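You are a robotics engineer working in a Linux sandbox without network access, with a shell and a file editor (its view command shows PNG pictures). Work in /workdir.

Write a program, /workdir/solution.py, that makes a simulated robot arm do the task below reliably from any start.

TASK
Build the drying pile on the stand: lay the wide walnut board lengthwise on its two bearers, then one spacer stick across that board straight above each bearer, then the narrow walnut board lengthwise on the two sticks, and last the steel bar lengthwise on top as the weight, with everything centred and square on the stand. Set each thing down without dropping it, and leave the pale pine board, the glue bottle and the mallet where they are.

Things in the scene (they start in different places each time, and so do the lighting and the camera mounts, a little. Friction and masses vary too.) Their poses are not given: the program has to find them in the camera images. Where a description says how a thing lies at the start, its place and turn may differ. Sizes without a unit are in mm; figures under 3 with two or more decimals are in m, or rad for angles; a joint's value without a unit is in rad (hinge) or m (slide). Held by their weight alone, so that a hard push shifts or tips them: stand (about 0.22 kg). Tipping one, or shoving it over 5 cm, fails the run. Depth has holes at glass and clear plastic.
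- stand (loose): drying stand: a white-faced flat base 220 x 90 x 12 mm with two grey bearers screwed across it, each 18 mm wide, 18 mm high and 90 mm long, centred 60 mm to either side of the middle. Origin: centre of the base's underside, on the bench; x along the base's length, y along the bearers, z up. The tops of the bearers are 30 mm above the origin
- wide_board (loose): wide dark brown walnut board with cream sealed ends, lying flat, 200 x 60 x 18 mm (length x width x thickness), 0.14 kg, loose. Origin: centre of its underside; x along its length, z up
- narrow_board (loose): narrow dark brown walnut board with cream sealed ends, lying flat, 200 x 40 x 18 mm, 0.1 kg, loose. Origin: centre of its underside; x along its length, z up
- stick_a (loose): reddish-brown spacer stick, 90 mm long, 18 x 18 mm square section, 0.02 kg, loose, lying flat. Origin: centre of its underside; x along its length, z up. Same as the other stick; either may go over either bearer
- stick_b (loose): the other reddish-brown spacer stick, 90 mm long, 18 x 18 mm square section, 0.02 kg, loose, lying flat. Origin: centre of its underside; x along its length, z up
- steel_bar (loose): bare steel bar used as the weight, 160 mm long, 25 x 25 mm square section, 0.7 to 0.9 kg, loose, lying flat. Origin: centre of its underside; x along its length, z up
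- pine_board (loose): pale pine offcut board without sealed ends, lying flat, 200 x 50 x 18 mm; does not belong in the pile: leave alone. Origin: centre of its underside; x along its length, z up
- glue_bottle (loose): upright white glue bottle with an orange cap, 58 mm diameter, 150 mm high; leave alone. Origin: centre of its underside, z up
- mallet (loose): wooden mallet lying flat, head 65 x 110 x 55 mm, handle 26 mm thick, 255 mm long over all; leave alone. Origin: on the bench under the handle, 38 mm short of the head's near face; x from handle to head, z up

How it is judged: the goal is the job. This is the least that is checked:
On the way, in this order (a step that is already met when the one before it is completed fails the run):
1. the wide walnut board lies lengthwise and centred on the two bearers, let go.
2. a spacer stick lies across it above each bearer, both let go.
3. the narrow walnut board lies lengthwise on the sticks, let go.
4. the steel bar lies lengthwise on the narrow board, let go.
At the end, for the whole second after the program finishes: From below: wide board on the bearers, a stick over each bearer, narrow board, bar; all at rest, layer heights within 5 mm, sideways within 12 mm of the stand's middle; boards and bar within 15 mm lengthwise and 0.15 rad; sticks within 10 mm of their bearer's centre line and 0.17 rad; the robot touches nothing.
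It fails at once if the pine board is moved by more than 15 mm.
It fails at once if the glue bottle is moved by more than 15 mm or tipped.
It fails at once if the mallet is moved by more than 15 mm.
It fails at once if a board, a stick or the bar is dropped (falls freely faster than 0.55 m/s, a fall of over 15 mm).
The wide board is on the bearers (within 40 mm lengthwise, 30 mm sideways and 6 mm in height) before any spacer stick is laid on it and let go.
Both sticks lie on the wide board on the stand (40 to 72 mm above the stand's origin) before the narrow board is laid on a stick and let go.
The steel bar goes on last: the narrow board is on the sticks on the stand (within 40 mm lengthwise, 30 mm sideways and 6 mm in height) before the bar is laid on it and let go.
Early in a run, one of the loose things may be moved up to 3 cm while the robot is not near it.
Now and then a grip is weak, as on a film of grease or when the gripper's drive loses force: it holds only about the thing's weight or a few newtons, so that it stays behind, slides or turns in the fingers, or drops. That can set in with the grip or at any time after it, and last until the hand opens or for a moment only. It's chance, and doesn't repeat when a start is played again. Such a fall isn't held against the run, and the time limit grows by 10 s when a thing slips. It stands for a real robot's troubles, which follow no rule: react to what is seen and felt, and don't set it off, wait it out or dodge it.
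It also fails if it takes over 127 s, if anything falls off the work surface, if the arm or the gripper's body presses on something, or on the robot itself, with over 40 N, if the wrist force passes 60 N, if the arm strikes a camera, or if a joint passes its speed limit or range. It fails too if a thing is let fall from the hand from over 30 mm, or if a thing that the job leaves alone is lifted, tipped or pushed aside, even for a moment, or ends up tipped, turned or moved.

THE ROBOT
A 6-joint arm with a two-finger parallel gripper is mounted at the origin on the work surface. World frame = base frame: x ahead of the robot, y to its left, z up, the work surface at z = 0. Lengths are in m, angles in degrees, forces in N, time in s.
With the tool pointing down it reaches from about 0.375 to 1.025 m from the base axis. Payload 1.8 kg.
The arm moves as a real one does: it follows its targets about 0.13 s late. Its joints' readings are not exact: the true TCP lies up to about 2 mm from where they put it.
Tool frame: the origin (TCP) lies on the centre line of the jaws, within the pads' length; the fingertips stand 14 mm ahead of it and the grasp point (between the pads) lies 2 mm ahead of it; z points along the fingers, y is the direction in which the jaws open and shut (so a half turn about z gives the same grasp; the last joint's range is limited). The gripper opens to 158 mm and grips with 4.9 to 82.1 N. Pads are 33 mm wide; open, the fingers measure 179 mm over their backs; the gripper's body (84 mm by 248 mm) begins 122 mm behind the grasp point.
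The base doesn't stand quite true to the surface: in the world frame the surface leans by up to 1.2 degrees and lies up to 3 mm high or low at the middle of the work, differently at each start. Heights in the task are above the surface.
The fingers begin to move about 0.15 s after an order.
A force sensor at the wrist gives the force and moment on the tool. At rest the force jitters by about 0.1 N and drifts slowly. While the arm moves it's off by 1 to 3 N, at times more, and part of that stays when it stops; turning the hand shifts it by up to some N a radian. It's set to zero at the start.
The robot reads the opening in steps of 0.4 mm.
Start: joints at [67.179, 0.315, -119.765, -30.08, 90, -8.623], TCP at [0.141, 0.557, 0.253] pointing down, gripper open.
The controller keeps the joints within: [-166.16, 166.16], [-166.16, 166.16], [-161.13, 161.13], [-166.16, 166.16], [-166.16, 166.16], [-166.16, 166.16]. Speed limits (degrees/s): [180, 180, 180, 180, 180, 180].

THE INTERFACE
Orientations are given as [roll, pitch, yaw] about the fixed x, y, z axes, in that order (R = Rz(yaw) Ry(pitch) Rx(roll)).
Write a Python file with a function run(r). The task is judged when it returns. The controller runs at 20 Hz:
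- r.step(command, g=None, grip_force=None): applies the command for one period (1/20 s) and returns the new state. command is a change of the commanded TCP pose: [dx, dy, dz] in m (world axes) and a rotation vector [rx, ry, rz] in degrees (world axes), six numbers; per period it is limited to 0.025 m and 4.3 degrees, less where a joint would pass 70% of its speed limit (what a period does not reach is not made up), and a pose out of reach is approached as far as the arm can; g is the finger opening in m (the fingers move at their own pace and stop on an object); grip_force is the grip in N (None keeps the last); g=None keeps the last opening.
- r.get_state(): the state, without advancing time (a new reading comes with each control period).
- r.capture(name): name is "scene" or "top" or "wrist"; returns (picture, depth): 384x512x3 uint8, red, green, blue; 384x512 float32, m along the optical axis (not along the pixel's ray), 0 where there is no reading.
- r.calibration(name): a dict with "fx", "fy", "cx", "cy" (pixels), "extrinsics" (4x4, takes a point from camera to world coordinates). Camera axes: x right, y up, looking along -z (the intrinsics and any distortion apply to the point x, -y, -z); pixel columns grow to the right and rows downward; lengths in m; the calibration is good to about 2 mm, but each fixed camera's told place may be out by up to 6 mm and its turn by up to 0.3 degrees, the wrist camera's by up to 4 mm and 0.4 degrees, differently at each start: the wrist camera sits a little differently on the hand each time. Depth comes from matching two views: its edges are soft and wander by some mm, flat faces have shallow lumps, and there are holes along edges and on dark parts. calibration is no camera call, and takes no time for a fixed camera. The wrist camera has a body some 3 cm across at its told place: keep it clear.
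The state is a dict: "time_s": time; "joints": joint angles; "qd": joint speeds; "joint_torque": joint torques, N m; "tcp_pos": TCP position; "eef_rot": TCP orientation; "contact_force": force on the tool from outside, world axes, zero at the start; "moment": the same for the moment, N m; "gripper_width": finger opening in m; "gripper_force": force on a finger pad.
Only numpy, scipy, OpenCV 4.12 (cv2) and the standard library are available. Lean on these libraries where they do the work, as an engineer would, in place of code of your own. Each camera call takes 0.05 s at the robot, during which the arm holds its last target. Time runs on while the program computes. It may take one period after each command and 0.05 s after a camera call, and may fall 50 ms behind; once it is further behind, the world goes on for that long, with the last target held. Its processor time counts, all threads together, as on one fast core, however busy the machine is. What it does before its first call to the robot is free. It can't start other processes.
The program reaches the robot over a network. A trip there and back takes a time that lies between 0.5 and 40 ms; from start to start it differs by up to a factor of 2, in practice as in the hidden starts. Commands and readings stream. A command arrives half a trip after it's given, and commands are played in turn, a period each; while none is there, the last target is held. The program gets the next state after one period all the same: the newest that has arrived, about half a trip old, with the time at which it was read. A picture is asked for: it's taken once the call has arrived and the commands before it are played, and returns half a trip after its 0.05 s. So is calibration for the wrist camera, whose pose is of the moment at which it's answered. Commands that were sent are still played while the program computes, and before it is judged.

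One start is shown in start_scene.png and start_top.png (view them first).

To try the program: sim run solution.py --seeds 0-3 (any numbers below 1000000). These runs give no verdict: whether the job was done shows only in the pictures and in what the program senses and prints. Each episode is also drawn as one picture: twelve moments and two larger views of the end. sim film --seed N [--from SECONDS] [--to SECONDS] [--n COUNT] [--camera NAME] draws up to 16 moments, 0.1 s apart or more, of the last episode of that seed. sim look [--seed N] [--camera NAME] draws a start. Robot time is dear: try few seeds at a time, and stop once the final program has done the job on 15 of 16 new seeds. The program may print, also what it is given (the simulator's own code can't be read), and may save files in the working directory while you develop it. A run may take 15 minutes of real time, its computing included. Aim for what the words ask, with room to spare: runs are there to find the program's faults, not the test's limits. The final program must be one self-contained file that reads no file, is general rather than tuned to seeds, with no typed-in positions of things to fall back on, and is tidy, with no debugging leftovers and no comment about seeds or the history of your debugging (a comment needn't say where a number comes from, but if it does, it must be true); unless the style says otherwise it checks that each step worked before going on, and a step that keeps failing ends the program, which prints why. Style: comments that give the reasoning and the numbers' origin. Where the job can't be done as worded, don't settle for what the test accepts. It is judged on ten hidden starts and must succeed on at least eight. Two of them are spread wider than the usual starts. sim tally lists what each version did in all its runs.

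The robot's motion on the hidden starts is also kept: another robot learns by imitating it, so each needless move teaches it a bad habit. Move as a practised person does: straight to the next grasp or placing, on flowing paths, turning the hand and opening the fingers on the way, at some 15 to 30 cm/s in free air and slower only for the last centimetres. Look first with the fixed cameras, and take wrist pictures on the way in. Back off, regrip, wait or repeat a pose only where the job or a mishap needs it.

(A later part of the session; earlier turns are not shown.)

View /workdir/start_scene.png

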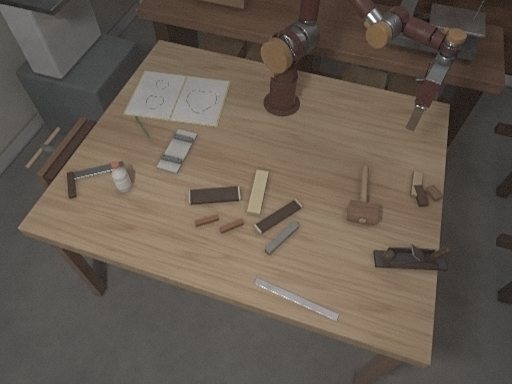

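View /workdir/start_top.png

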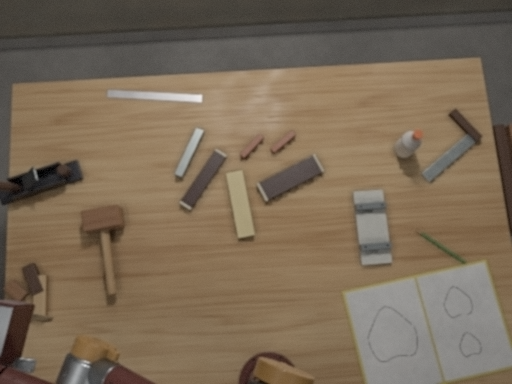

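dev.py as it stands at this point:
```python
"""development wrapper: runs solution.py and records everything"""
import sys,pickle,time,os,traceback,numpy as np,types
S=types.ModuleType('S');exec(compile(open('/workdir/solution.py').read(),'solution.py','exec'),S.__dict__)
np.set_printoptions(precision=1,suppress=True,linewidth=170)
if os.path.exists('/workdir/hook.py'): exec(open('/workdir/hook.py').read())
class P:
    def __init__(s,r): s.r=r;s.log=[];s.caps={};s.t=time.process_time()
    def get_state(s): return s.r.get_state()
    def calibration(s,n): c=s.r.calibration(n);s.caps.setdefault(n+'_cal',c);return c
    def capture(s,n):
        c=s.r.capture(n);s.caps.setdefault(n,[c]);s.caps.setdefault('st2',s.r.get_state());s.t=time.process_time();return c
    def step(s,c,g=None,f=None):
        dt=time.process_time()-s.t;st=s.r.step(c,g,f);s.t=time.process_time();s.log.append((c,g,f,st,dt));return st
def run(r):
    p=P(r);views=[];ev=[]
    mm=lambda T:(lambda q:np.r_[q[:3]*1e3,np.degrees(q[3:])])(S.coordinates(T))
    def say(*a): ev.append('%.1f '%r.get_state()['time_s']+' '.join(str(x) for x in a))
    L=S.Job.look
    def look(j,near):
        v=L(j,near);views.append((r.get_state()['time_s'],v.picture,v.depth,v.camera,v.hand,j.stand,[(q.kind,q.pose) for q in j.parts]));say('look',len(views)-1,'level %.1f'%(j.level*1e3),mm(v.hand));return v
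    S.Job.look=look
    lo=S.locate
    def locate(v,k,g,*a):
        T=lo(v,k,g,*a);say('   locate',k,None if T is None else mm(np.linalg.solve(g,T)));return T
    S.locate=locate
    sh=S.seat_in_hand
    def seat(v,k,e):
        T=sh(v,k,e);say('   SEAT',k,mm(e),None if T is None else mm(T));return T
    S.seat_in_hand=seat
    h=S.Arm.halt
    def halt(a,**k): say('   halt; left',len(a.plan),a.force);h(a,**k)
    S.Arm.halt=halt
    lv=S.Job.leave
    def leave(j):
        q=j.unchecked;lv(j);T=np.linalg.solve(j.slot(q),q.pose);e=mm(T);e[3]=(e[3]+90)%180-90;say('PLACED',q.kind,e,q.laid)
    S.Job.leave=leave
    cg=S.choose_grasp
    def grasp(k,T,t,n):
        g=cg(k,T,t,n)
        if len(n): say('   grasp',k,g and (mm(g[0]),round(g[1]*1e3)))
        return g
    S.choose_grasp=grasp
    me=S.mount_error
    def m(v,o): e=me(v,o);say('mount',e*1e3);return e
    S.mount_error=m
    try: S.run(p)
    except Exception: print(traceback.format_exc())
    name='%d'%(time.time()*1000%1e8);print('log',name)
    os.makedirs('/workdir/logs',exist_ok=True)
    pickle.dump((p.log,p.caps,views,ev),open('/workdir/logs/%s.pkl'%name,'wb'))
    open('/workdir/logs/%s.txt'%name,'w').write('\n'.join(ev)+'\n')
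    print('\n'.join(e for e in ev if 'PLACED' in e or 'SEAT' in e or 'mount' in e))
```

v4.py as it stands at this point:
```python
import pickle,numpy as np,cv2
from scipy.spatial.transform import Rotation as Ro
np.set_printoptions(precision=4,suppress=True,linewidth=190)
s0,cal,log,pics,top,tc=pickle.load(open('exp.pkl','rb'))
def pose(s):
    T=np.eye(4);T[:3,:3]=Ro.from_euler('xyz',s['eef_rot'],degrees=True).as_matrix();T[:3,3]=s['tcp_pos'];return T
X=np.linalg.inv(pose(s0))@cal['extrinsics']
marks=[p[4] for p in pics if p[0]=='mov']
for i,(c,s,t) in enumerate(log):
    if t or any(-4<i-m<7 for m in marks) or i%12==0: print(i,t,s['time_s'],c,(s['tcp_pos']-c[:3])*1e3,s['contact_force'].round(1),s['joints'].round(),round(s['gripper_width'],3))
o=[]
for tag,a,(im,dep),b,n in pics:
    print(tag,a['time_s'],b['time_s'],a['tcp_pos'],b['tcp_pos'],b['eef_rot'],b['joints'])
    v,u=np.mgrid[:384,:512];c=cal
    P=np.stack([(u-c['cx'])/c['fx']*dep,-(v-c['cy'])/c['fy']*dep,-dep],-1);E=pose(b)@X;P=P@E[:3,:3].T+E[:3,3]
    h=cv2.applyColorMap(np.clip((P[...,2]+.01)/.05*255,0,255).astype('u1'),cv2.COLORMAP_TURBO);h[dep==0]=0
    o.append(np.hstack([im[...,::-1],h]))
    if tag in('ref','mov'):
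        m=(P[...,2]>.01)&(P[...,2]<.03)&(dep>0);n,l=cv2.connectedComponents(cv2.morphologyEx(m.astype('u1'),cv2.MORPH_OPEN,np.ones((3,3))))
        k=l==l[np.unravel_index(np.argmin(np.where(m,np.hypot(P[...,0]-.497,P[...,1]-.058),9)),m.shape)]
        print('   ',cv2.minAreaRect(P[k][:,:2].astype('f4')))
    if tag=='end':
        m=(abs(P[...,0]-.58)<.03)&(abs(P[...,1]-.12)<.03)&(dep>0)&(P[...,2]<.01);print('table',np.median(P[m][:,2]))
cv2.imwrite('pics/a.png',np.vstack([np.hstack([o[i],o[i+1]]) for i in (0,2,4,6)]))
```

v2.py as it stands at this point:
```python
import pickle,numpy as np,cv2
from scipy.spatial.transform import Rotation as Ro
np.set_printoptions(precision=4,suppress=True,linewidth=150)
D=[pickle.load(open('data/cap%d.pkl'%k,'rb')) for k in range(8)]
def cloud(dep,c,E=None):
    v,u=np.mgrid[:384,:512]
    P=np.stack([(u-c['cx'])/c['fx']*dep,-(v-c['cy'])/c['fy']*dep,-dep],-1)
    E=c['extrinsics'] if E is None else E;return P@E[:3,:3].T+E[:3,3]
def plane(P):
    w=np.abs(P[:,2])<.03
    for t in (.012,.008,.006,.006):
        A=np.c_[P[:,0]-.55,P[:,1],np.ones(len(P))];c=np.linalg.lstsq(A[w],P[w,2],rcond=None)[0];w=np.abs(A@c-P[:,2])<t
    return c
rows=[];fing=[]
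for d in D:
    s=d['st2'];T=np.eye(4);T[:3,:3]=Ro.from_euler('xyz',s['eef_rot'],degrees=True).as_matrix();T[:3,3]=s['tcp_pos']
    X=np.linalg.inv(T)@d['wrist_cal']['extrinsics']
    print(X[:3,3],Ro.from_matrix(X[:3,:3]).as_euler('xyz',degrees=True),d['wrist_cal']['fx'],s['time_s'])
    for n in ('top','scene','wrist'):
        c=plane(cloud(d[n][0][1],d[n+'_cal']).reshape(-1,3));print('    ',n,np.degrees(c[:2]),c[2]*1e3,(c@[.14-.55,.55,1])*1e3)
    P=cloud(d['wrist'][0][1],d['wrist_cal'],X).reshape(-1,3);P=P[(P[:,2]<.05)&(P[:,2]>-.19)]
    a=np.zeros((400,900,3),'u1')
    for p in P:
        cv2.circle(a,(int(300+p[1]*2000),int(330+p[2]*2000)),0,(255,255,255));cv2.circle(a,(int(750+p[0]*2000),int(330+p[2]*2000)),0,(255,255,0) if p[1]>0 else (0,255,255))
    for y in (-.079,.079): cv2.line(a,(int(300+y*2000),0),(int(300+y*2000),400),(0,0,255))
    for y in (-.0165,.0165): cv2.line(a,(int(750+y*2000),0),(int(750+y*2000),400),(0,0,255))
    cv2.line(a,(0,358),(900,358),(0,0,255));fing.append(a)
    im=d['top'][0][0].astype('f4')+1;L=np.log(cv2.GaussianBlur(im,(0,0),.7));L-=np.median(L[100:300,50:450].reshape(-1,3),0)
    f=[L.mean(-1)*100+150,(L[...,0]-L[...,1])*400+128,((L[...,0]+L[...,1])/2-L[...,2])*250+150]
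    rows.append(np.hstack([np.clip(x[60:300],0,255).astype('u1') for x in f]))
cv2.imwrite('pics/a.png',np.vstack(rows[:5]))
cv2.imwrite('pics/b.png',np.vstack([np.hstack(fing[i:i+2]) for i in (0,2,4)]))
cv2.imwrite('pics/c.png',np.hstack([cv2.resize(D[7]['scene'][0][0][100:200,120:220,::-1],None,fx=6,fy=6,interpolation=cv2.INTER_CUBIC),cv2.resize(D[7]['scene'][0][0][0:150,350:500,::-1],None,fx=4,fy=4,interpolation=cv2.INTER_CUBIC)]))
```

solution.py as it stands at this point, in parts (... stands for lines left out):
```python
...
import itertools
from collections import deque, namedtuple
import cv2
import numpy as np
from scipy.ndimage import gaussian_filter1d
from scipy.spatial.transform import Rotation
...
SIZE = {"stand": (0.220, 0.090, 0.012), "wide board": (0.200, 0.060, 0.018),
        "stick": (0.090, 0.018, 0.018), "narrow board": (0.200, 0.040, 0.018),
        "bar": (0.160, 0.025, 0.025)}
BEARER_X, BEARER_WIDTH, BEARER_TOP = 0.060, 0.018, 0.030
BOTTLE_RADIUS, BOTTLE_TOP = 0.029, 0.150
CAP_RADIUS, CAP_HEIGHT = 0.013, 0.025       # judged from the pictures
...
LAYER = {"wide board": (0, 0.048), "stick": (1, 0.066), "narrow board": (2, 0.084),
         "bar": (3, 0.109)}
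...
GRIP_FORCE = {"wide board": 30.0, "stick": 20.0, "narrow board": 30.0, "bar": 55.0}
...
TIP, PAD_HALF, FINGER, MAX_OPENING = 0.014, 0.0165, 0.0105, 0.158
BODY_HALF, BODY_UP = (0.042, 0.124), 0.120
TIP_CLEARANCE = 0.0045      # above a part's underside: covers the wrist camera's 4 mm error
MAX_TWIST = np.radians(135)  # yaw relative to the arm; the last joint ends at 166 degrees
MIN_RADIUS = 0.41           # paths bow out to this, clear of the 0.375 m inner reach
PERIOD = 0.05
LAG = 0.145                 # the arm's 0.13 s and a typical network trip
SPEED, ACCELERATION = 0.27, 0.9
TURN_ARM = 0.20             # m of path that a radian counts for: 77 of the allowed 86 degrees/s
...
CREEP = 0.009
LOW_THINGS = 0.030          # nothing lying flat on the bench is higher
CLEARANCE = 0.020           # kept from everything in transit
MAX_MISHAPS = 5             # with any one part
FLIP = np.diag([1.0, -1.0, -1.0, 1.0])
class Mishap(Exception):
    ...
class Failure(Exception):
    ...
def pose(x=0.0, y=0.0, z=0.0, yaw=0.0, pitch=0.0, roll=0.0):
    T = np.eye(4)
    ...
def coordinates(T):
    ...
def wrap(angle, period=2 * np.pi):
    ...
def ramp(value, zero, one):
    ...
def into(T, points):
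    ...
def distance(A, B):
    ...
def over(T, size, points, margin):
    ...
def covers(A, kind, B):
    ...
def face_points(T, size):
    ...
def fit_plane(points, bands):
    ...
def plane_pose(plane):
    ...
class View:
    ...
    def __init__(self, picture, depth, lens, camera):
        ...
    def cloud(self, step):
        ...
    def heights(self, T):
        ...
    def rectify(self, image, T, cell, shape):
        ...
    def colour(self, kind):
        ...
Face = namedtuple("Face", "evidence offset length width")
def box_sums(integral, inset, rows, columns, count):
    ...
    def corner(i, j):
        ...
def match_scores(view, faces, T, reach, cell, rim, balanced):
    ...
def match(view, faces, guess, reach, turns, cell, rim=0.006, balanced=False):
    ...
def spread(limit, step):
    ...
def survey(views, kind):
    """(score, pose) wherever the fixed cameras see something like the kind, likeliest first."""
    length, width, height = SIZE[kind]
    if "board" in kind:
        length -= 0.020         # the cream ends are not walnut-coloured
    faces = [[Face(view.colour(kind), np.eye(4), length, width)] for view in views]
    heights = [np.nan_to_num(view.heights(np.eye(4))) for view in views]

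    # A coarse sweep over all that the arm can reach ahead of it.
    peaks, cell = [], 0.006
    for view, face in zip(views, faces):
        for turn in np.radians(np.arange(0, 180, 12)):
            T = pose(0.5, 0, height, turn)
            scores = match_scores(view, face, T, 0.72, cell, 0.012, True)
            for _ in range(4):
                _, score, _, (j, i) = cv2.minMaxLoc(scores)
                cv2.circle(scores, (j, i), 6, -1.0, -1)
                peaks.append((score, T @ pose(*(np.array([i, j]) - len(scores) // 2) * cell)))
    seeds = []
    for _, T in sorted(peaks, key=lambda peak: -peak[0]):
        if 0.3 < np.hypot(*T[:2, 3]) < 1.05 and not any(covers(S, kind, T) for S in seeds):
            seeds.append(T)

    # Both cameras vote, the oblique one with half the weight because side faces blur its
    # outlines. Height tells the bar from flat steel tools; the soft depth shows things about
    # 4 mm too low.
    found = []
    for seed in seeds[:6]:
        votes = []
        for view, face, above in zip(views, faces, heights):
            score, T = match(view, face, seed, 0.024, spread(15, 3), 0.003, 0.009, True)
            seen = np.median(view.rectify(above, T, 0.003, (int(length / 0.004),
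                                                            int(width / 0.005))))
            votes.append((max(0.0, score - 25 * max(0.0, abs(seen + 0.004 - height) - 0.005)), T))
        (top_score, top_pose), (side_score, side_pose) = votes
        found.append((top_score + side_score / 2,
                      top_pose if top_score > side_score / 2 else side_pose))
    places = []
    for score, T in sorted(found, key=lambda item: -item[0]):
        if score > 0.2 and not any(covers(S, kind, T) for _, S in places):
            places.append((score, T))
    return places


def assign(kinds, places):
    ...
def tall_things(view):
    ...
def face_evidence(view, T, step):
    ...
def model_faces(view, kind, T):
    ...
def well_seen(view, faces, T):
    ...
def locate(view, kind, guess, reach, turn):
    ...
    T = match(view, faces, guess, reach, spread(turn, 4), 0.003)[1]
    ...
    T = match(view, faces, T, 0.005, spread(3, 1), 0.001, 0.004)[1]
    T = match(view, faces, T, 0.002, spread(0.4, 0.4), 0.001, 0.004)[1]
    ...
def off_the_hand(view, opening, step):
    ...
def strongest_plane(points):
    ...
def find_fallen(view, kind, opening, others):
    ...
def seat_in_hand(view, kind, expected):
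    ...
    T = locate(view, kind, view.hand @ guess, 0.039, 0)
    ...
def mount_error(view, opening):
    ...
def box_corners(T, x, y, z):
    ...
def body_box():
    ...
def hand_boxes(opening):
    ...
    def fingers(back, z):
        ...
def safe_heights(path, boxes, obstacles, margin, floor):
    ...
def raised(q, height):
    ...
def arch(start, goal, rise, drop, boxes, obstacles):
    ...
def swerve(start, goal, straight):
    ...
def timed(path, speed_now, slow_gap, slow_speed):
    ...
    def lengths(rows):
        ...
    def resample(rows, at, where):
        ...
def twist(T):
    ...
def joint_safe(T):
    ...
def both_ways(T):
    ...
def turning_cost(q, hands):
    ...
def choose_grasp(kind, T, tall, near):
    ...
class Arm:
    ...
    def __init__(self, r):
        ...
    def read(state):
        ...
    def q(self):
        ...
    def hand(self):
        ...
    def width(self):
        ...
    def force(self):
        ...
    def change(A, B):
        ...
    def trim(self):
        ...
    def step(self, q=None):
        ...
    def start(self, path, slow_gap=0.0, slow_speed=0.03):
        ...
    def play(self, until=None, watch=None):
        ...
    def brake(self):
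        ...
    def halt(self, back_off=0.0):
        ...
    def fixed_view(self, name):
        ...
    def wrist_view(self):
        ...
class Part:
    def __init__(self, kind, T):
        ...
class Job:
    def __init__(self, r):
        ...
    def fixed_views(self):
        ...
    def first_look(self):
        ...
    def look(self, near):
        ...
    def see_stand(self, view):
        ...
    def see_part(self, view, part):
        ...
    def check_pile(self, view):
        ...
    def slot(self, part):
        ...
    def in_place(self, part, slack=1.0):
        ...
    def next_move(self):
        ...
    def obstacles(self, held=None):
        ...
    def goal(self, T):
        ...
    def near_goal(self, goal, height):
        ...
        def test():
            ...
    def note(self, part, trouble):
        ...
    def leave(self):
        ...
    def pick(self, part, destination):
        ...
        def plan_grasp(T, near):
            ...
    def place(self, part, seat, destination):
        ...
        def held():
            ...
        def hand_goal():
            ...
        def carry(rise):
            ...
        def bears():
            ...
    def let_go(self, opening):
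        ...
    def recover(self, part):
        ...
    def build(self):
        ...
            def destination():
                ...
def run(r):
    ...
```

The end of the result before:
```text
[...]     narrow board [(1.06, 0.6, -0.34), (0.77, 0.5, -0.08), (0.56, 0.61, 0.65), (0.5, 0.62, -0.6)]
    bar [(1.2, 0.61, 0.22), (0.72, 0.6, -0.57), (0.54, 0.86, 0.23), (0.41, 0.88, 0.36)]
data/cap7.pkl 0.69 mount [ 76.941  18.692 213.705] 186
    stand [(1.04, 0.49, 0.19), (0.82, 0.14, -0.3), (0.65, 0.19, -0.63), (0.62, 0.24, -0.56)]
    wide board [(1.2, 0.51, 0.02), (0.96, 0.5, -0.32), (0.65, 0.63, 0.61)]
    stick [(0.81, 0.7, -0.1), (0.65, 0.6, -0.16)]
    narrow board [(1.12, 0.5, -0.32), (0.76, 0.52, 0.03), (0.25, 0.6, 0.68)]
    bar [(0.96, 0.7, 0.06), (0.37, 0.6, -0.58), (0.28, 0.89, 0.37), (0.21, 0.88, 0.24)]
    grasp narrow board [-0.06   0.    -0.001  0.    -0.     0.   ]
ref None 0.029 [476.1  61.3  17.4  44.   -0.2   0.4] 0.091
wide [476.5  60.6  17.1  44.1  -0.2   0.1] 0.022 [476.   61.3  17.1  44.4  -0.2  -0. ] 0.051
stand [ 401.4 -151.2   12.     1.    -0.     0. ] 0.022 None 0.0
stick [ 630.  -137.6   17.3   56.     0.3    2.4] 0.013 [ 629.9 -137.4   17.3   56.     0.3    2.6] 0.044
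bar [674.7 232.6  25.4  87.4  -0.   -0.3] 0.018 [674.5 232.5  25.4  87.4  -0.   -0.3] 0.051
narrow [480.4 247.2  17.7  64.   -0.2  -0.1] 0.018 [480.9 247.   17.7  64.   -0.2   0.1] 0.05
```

```bash
cd /workdir; cat > ed.py <<'E'
s=open('/workdir/solution.py').read()
def rep(a,b):
    global s
    assert s.count(a)==1,(s.count(a),a)
    s=s.replace(a,b)
def between(a,b,new):
    global s
    assert s.count(a)==1,(s.count(a),a)
    i=s.index(a);j=s.index(b,i);s=s[:i]+new+s[j:]
def save(): open('/workdir/solution.py','w').write(s)
E
python3 - <<'E'
from ed import *
rep('''            votes.append((max(0.0, score - 25 * max(0.0, abs(seen + 0.004 - height) - 0.005)), T))
''','''            score -= 25 * max(0.0, abs(seen + 0.004 - height) - 0.005)
            votes.append((max(0.0, score) * ramp(seen / height, -0.1, 0.45), T))
''')
rep('''Height tells the bar from flat steel tools; the soft depth shows things about
    # 4 mm too low.''','''Height tells the bar and the stand from flat tools and paper; the soft depth
    # shows things about 4 mm too low.''')
rep('0.3 < np.hypot(*T[:2, 3])','0.35 < np.hypot(*T[:2, 3])')
save()
E
sim run dev.py --seeds 3; cat $(ls -t logs/*.txt|head -1)
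```

```text
seed 3: ran (36.3 s, 0.26 s of it while the program computed)
  peaks (forces smoothed over 0.04 s; joint_speed as a share of its limit): {'wrist_N': 13.83, 'joint_speed': 0.36}
  printed:
    The pile is built and checked.
    log 16702580
    0.2 mount [-1.5 -1.6]
    5.7    SEAT wide board [ 0.   0.  -0.5  0.  -0.   0. ] [ 2.  -1.   0.8  0.  -0.2  0. ]
    7.8 PLACED wide board [ 0.3  1.3 -0.  -1.3 -0.   0. ] True
    11.6    SEAT stick [ 0.   0.  -0.5  0.  -0.   0. ] [-1.  -0.  -1.9  0.   0.2  0. ]
    13.7 PLACED stick [-1.8 -0.2 -0.2 -0.1 -0.   0. ] True
    17.9    SEAT stick [ 0.   0.  -0.5  0.  -0.   0. ] [ 1.   0.  -4.2  0.  -0.   0. ]
    20.1 PLACED stick [-2.4  0.7  0.1  0.2 -0.   0. ] True
    24.7    SEAT narrow board [ 0.   0.  -0.5  0.  -0.   0. ] [ 0.   0.  -2.2  0.   0.   0. ]
    26.9 PLACED narrow board [ 0.5 -1.5 -0.4 -0.7 -0.   0. ] True
    32.5    SEAT bar [ 0.   0.   6.5  0.  -0.   0. ] [0.  0.  4.3 0.  0.1 0. ]
    34.9 PLACED bar [ 0.5 -2.1 -0.2 -0.5 -0.   0. ] True
seed 3 drawn, picture: /workdir/pics/film_10_3.png
1 run
0.2 mount [-1.5 -1.6]
3.0 look 0 level -1.2 [489.4  72.  120.1  45.7   0.1  -0. ]
3.0    locate wide board [ 2.   3.   0.1 -1.  -0.1  0.2]
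3.0    grasp wide board (array([ 0. ,  0. , -0.5,  0. , -0. ,  0. ]), 90)
5.2 look 1 level -1.7 [455.4 -34.1 114.2  24.4  -0.   -0.1]
5.2    locate stand [ 2.  9.  0.  0. -0.  0.]
5.7 look 2 level -1.8 [ 415.  -127.9  107.1    5.6   -0.    -0.1]
5.7    locate wide board [ 2.  -1.  -0.7  0.4 -0.2 -0.2]
5.7    SEAT wide board [ 0.   0.  -0.5  0.  -0.   0. ] [ 2.  -1.   0.8  0.  -0.2  0. ]
6.9    halt; left 13 [-1.1  0.2  2.4]
7.8 look 3 level -1.7 [ 410.8 -150.   112.1    2.8    0.1   -0.2]
7.8    locate stand [ 0. -3.  0.  1. -0.  0.]
7.8    locate wide board [ 0.   1.  -0.2 -0.   0.1  0.2]
7.8 PLACED wide board [ 0.3  1.3 -0.  -1.3 -0.   0. ] True
8.9 look 4 level -1.2 [ 605.7 -143.2  111.    51.5    0.     0.4]
8.9    locate stick [ 6.   3.  -0.1 -1.  -0.2  2. ]
8.9    grasp stick (array([ 0. ,  0. , -0.5,  0. , -0. ,  0. ]), 48)
11.6 look 5 level -2.0 [ 386.4 -149.1  121.5   85.7   -0.     0. ]
11.6    locate stand [-3.  1.  0.  0. -0.  0.]
11.6    locate stick [-1.  -0.  -0.4  1.   0.2  0.6]
11.6    SEAT stick [ 0.   0.  -0.5  0.  -0.   0. ] [-1.  -0.  -1.9  0.   0.2  0. ]
12.7    halt; left 14 [-0.7  1.1  2.5]
13.7 look 6 level -2.4 [ 346.7 -147.6  123.5   91.5   -0.    -0.1]
13.7    locate stand [ 0.   0.   0.  -0.4 -0.   0. ]
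13.7    locate wide board [ 3.   0.   0.3  0.   0.  -0.3]
13.7    locate stick [-0.  -0.  -0.2 -0.4  0.4 -0.6]
13.7 PLACED stick [-1.8 -0.2 -0.2 -0.1 -0.   0. ] True
15.3 look 7 level -0.9 [702.6  -3.4 107.5 121.2  -0.1   0. ]
15.3    locate stick [ 5.   2.   0.3 -1.6  0.6 -1.1]
15.3    grasp stick (array([ 0. ,  0. , -0.5,  0. , -0. ,  0. ]), 48)
17.9 look 8 level -1.6 [ 495.1 -126.   121.2   95.1    0.1   -0.1]
17.9    locate stand [ 2.   2.   0.   0.6 -0.   0. ]
17.9    locate stick [ 1.   0.   0.3  2.  -0.  -0.3]
17.9    SEAT stick [ 0.   0.  -0.5  0.  -0.   0. ] [ 1.   0.  -4.2  0.  -0.   0. ]
19.1    halt; left 12 [-0.8  1.   4.2]
20.1 look 9 level -1.9 [ 462.4 -141.7  125.6   90.8    0.2   -0.1]
20.1    locate stand [ 1.  0.  0.  0. -0.  0.]
20.1    locate wide board [-4.  -0.  -0.   0.  -0.1  0.2]
20.1    locate stick [-0.   1.   0.1  0.  -0.6  3.2]
20.1    locate stick [ 0.  -0.   0.1  0.4  0.3 -2.1]
20.1 PLACED stick [-2.4  0.7  0.1  0.2 -0.   0. ] True
21.6 look 10 level -0.8 [479.1 220.4 112.9  67.8   0.   -0. ]
21.6    locate narrow board [ 2.   0.  -0.  -1.6 -0.1  0.1]
21.6    grasp narrow board (array([ 0. ,  0. , -0.5,  0. , -0. ,  0. ]), 70)
24.7 look 11 level -1.7 [ 411.6 -101.6  133.3    8.3    0.1    0.1]
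24.7    locate stand None
24.7    locate narrow board [ 0.   0.  -0.7 -0.   0.   0.3]
24.7    SEAT narrow board [ 0.   0.  -0.5  0.  -0.   0. ] [ 0.   0.  -2.2  0.   0.   0. ]
26.0    halt; left 12 [-0.4  0.2  2. ]
26.9 look 12 level -1.6 [ 409.9 -141.5  142.6    3.3   -0.2   -0.2]
26.9    locate stand None
26.9    locate wide board [ 4.  -2.   3.4 -0.  -0.1 -7.3]
26.9    locate stick None
26.9    locate stick [-2.  -1.  -0.4 -1.  -0.3  2. ]
26.9    locate narrow board [ 0.   1.  -0.2 -0.4  0.1  0.6]
26.9 PLACED narrow board [ 0.5 -1.5 -0.4 -0.7 -0.   0. ] True
29.0 look 13 level -0.5 [661.9 208.5 110.8  82.9   0.    0.2]
29.0    locate bar [4.  3.  0.2 0.4 0.  0.9]
29.0    grasp bar (array([ 0. ,  0. ,  6.5,  0. , -0. ,  0. ]), 55)
32.5 look 14 level -1.6 [ 429.7 -110.4  147.4    9.2   -0.2   -0.3]
32.5    locate stand None
32.5    locate bar [-0.  -0.  -0.2  0.   0.1  0.2]
32.5    SEAT bar [ 0.   0.   6.5  0.  -0.   0. ] [0.  0.  4.3 0.  0.1 0. ]
33.7    halt; left 11 [-1.1  1.  -3.2]
34.9 look 15 level -1.5 [ 403.4 -147.7  177.7    1.4   -0.1   -0. ]
34.9    locate stand None
34.9    locate wide board None
34.9    locate stick None
34.9    locate stick [ 0.  -0.   0.2  1.4  0.5  3.5]
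34.9    locate narrow board [-1.  -1.   0.9  0.   0.2 -0.5]
34.9    locate bar [-0.   0.   0.  -0.4  0.1  0.8]
34.9 PLACED bar [ 0.5 -2.1 -0.2 -0.5 -0.   0. ] True
```

View /workdir/pics/film_10_3.png

```bash
cd /workdir; cat > show.py <<'E'
import pickle,sys,glob,os,numpy as np,cv2,solution as S
f='logs/%s.pkl'%sys.argv[1];log,caps,views,ev=pickle.load(open(f,'rb'))
ids=[int(a) for a in sys.argv[2:]] or range(len(views))
o=[]
for i in ids:
    t,im,dep,cam,hand,st,parts=views[i];v=S.View(im,dep,caps['wrist_cal'],cam)
    h=cv2.applyColorMap(np.clip(np.nan_to_num(v.heights(np.eye(4))+.01)/.13*255,0,255).astype('u1'),cv2.COLORMAP_TURBO)
    a=im[...,::-1].copy();cv2.putText(a,'%d t=%.1f'%(i,t),(5,20),0,.6,(255,255,255),2)
    o.append(np.hstack([a,h]) if len(ids)<=8 else a)
n=2 if len(ids)<=8 else 4
while len(o)%n: o.append(o[0]*0)
cv2.imwrite('pics/a.png',np.vstack([np.hstack(o[i:i+n]) for i in range(0,len(o),n)]))
t=np.array([l[3]['time_s'] for l in log]);P=np.array([l[3]['tcp_pos'] for l in log]);F=np.array([l[3]['contact_force'] for l in log])
sp=np.r_[0,np.linalg.norm(np.diff(P,axis=0),axis=1)/np.maximum(np.diff(t),1e-3)]
W=1800;c=np.full((1000,W,3),255,'u1');X=t/t[-1]*W
def pl(y,base,sc,col): cv2.polylines(c,[np.c_[X,base-y*sc].astype('i4')],False,col,1,cv2.LINE_AA);cv2.line(c,(0,base),(W,base),(200,200,200))
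pl(P[:,2],200,700,(0,0,0));pl(sp,400,600,(255,0,0));pl(F[:,2],550,6,(0,0,255));pl(np.array([l[3]['gripper_width'] for l in log]),700,900,(0,150,0));pl(np.array([l[3]['gripper_force'] for l in log]),700,2,(150,0,150))
for k in range(0,int(t[-1]),2): cv2.putText(c,str(k),(int(k/t[-1]*W),715),0,.4,(0,0,0))
cv2.polylines(c,[np.c_[500-P[:,1]*900,990-P[:,2]*900].astype('i4')],False,(0,0,0),1,cv2.LINE_AA)
cv2.polylines(c,[np.c_[1300-P[:,1]*400,1040-P[:,0]*400].astype('i4')],False,(0,0,0),1,cv2.LINE_AA)
cv2.imwrite('pics/b.png',c);print('slow steps',[(round(l[3]['time_s'],1),round(l[4],3)) for l in log if l[4]>.05])
E
python3 show.py 16702580
```

View /workdir/pics/a.png

View /workdir/pics/b.png

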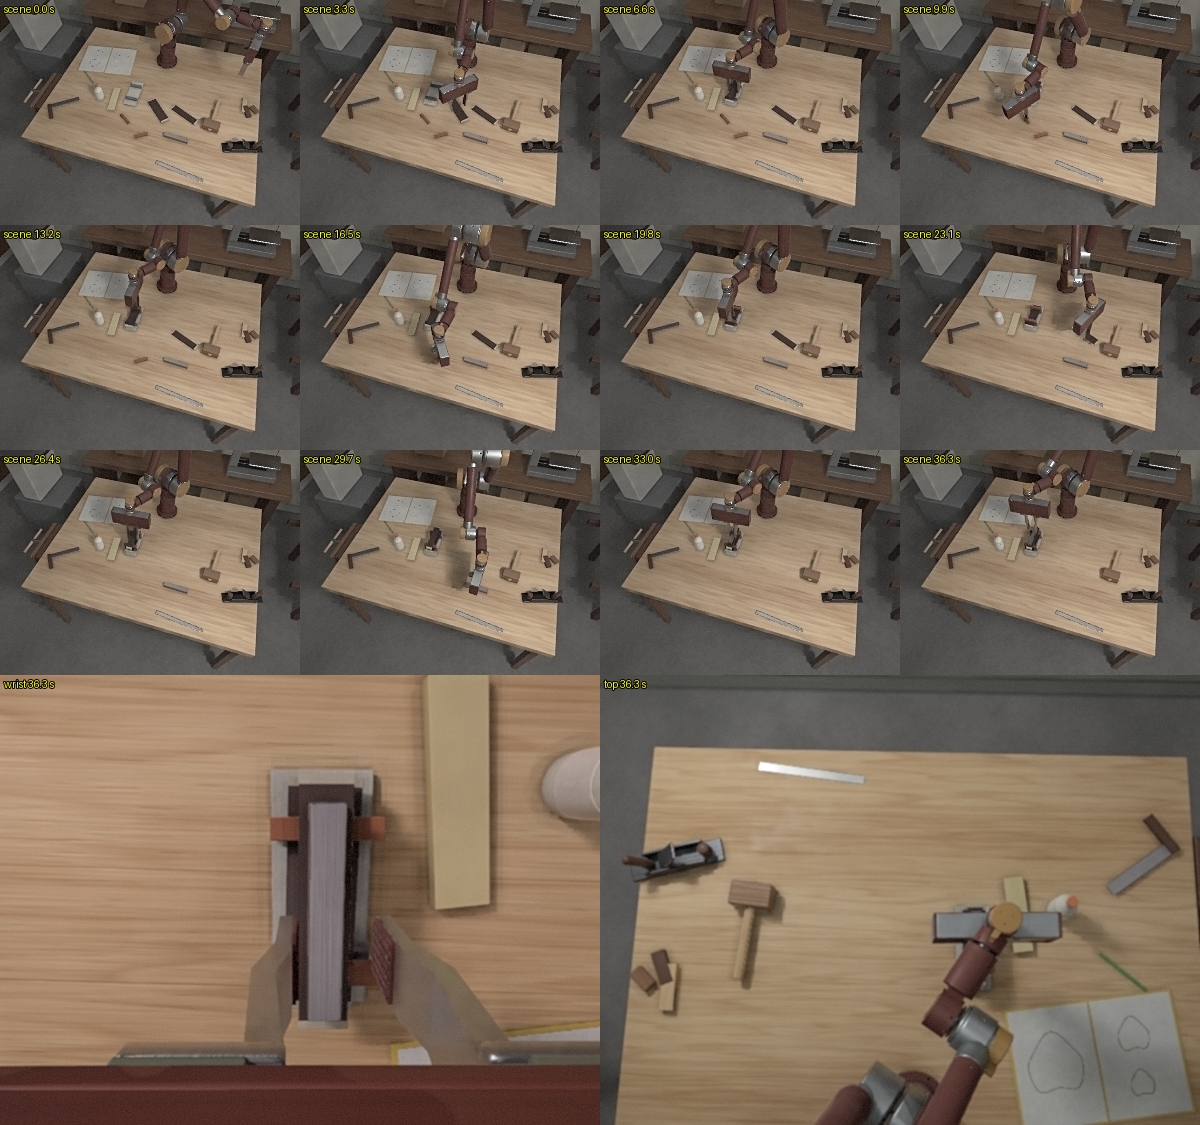

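```text
slow steps [(0.4, 0.617), (18.0, 0.058), (20.1, 0.089), (24.8, 0.053), (27.0, 0.086), (32.5, 0.067)]
```

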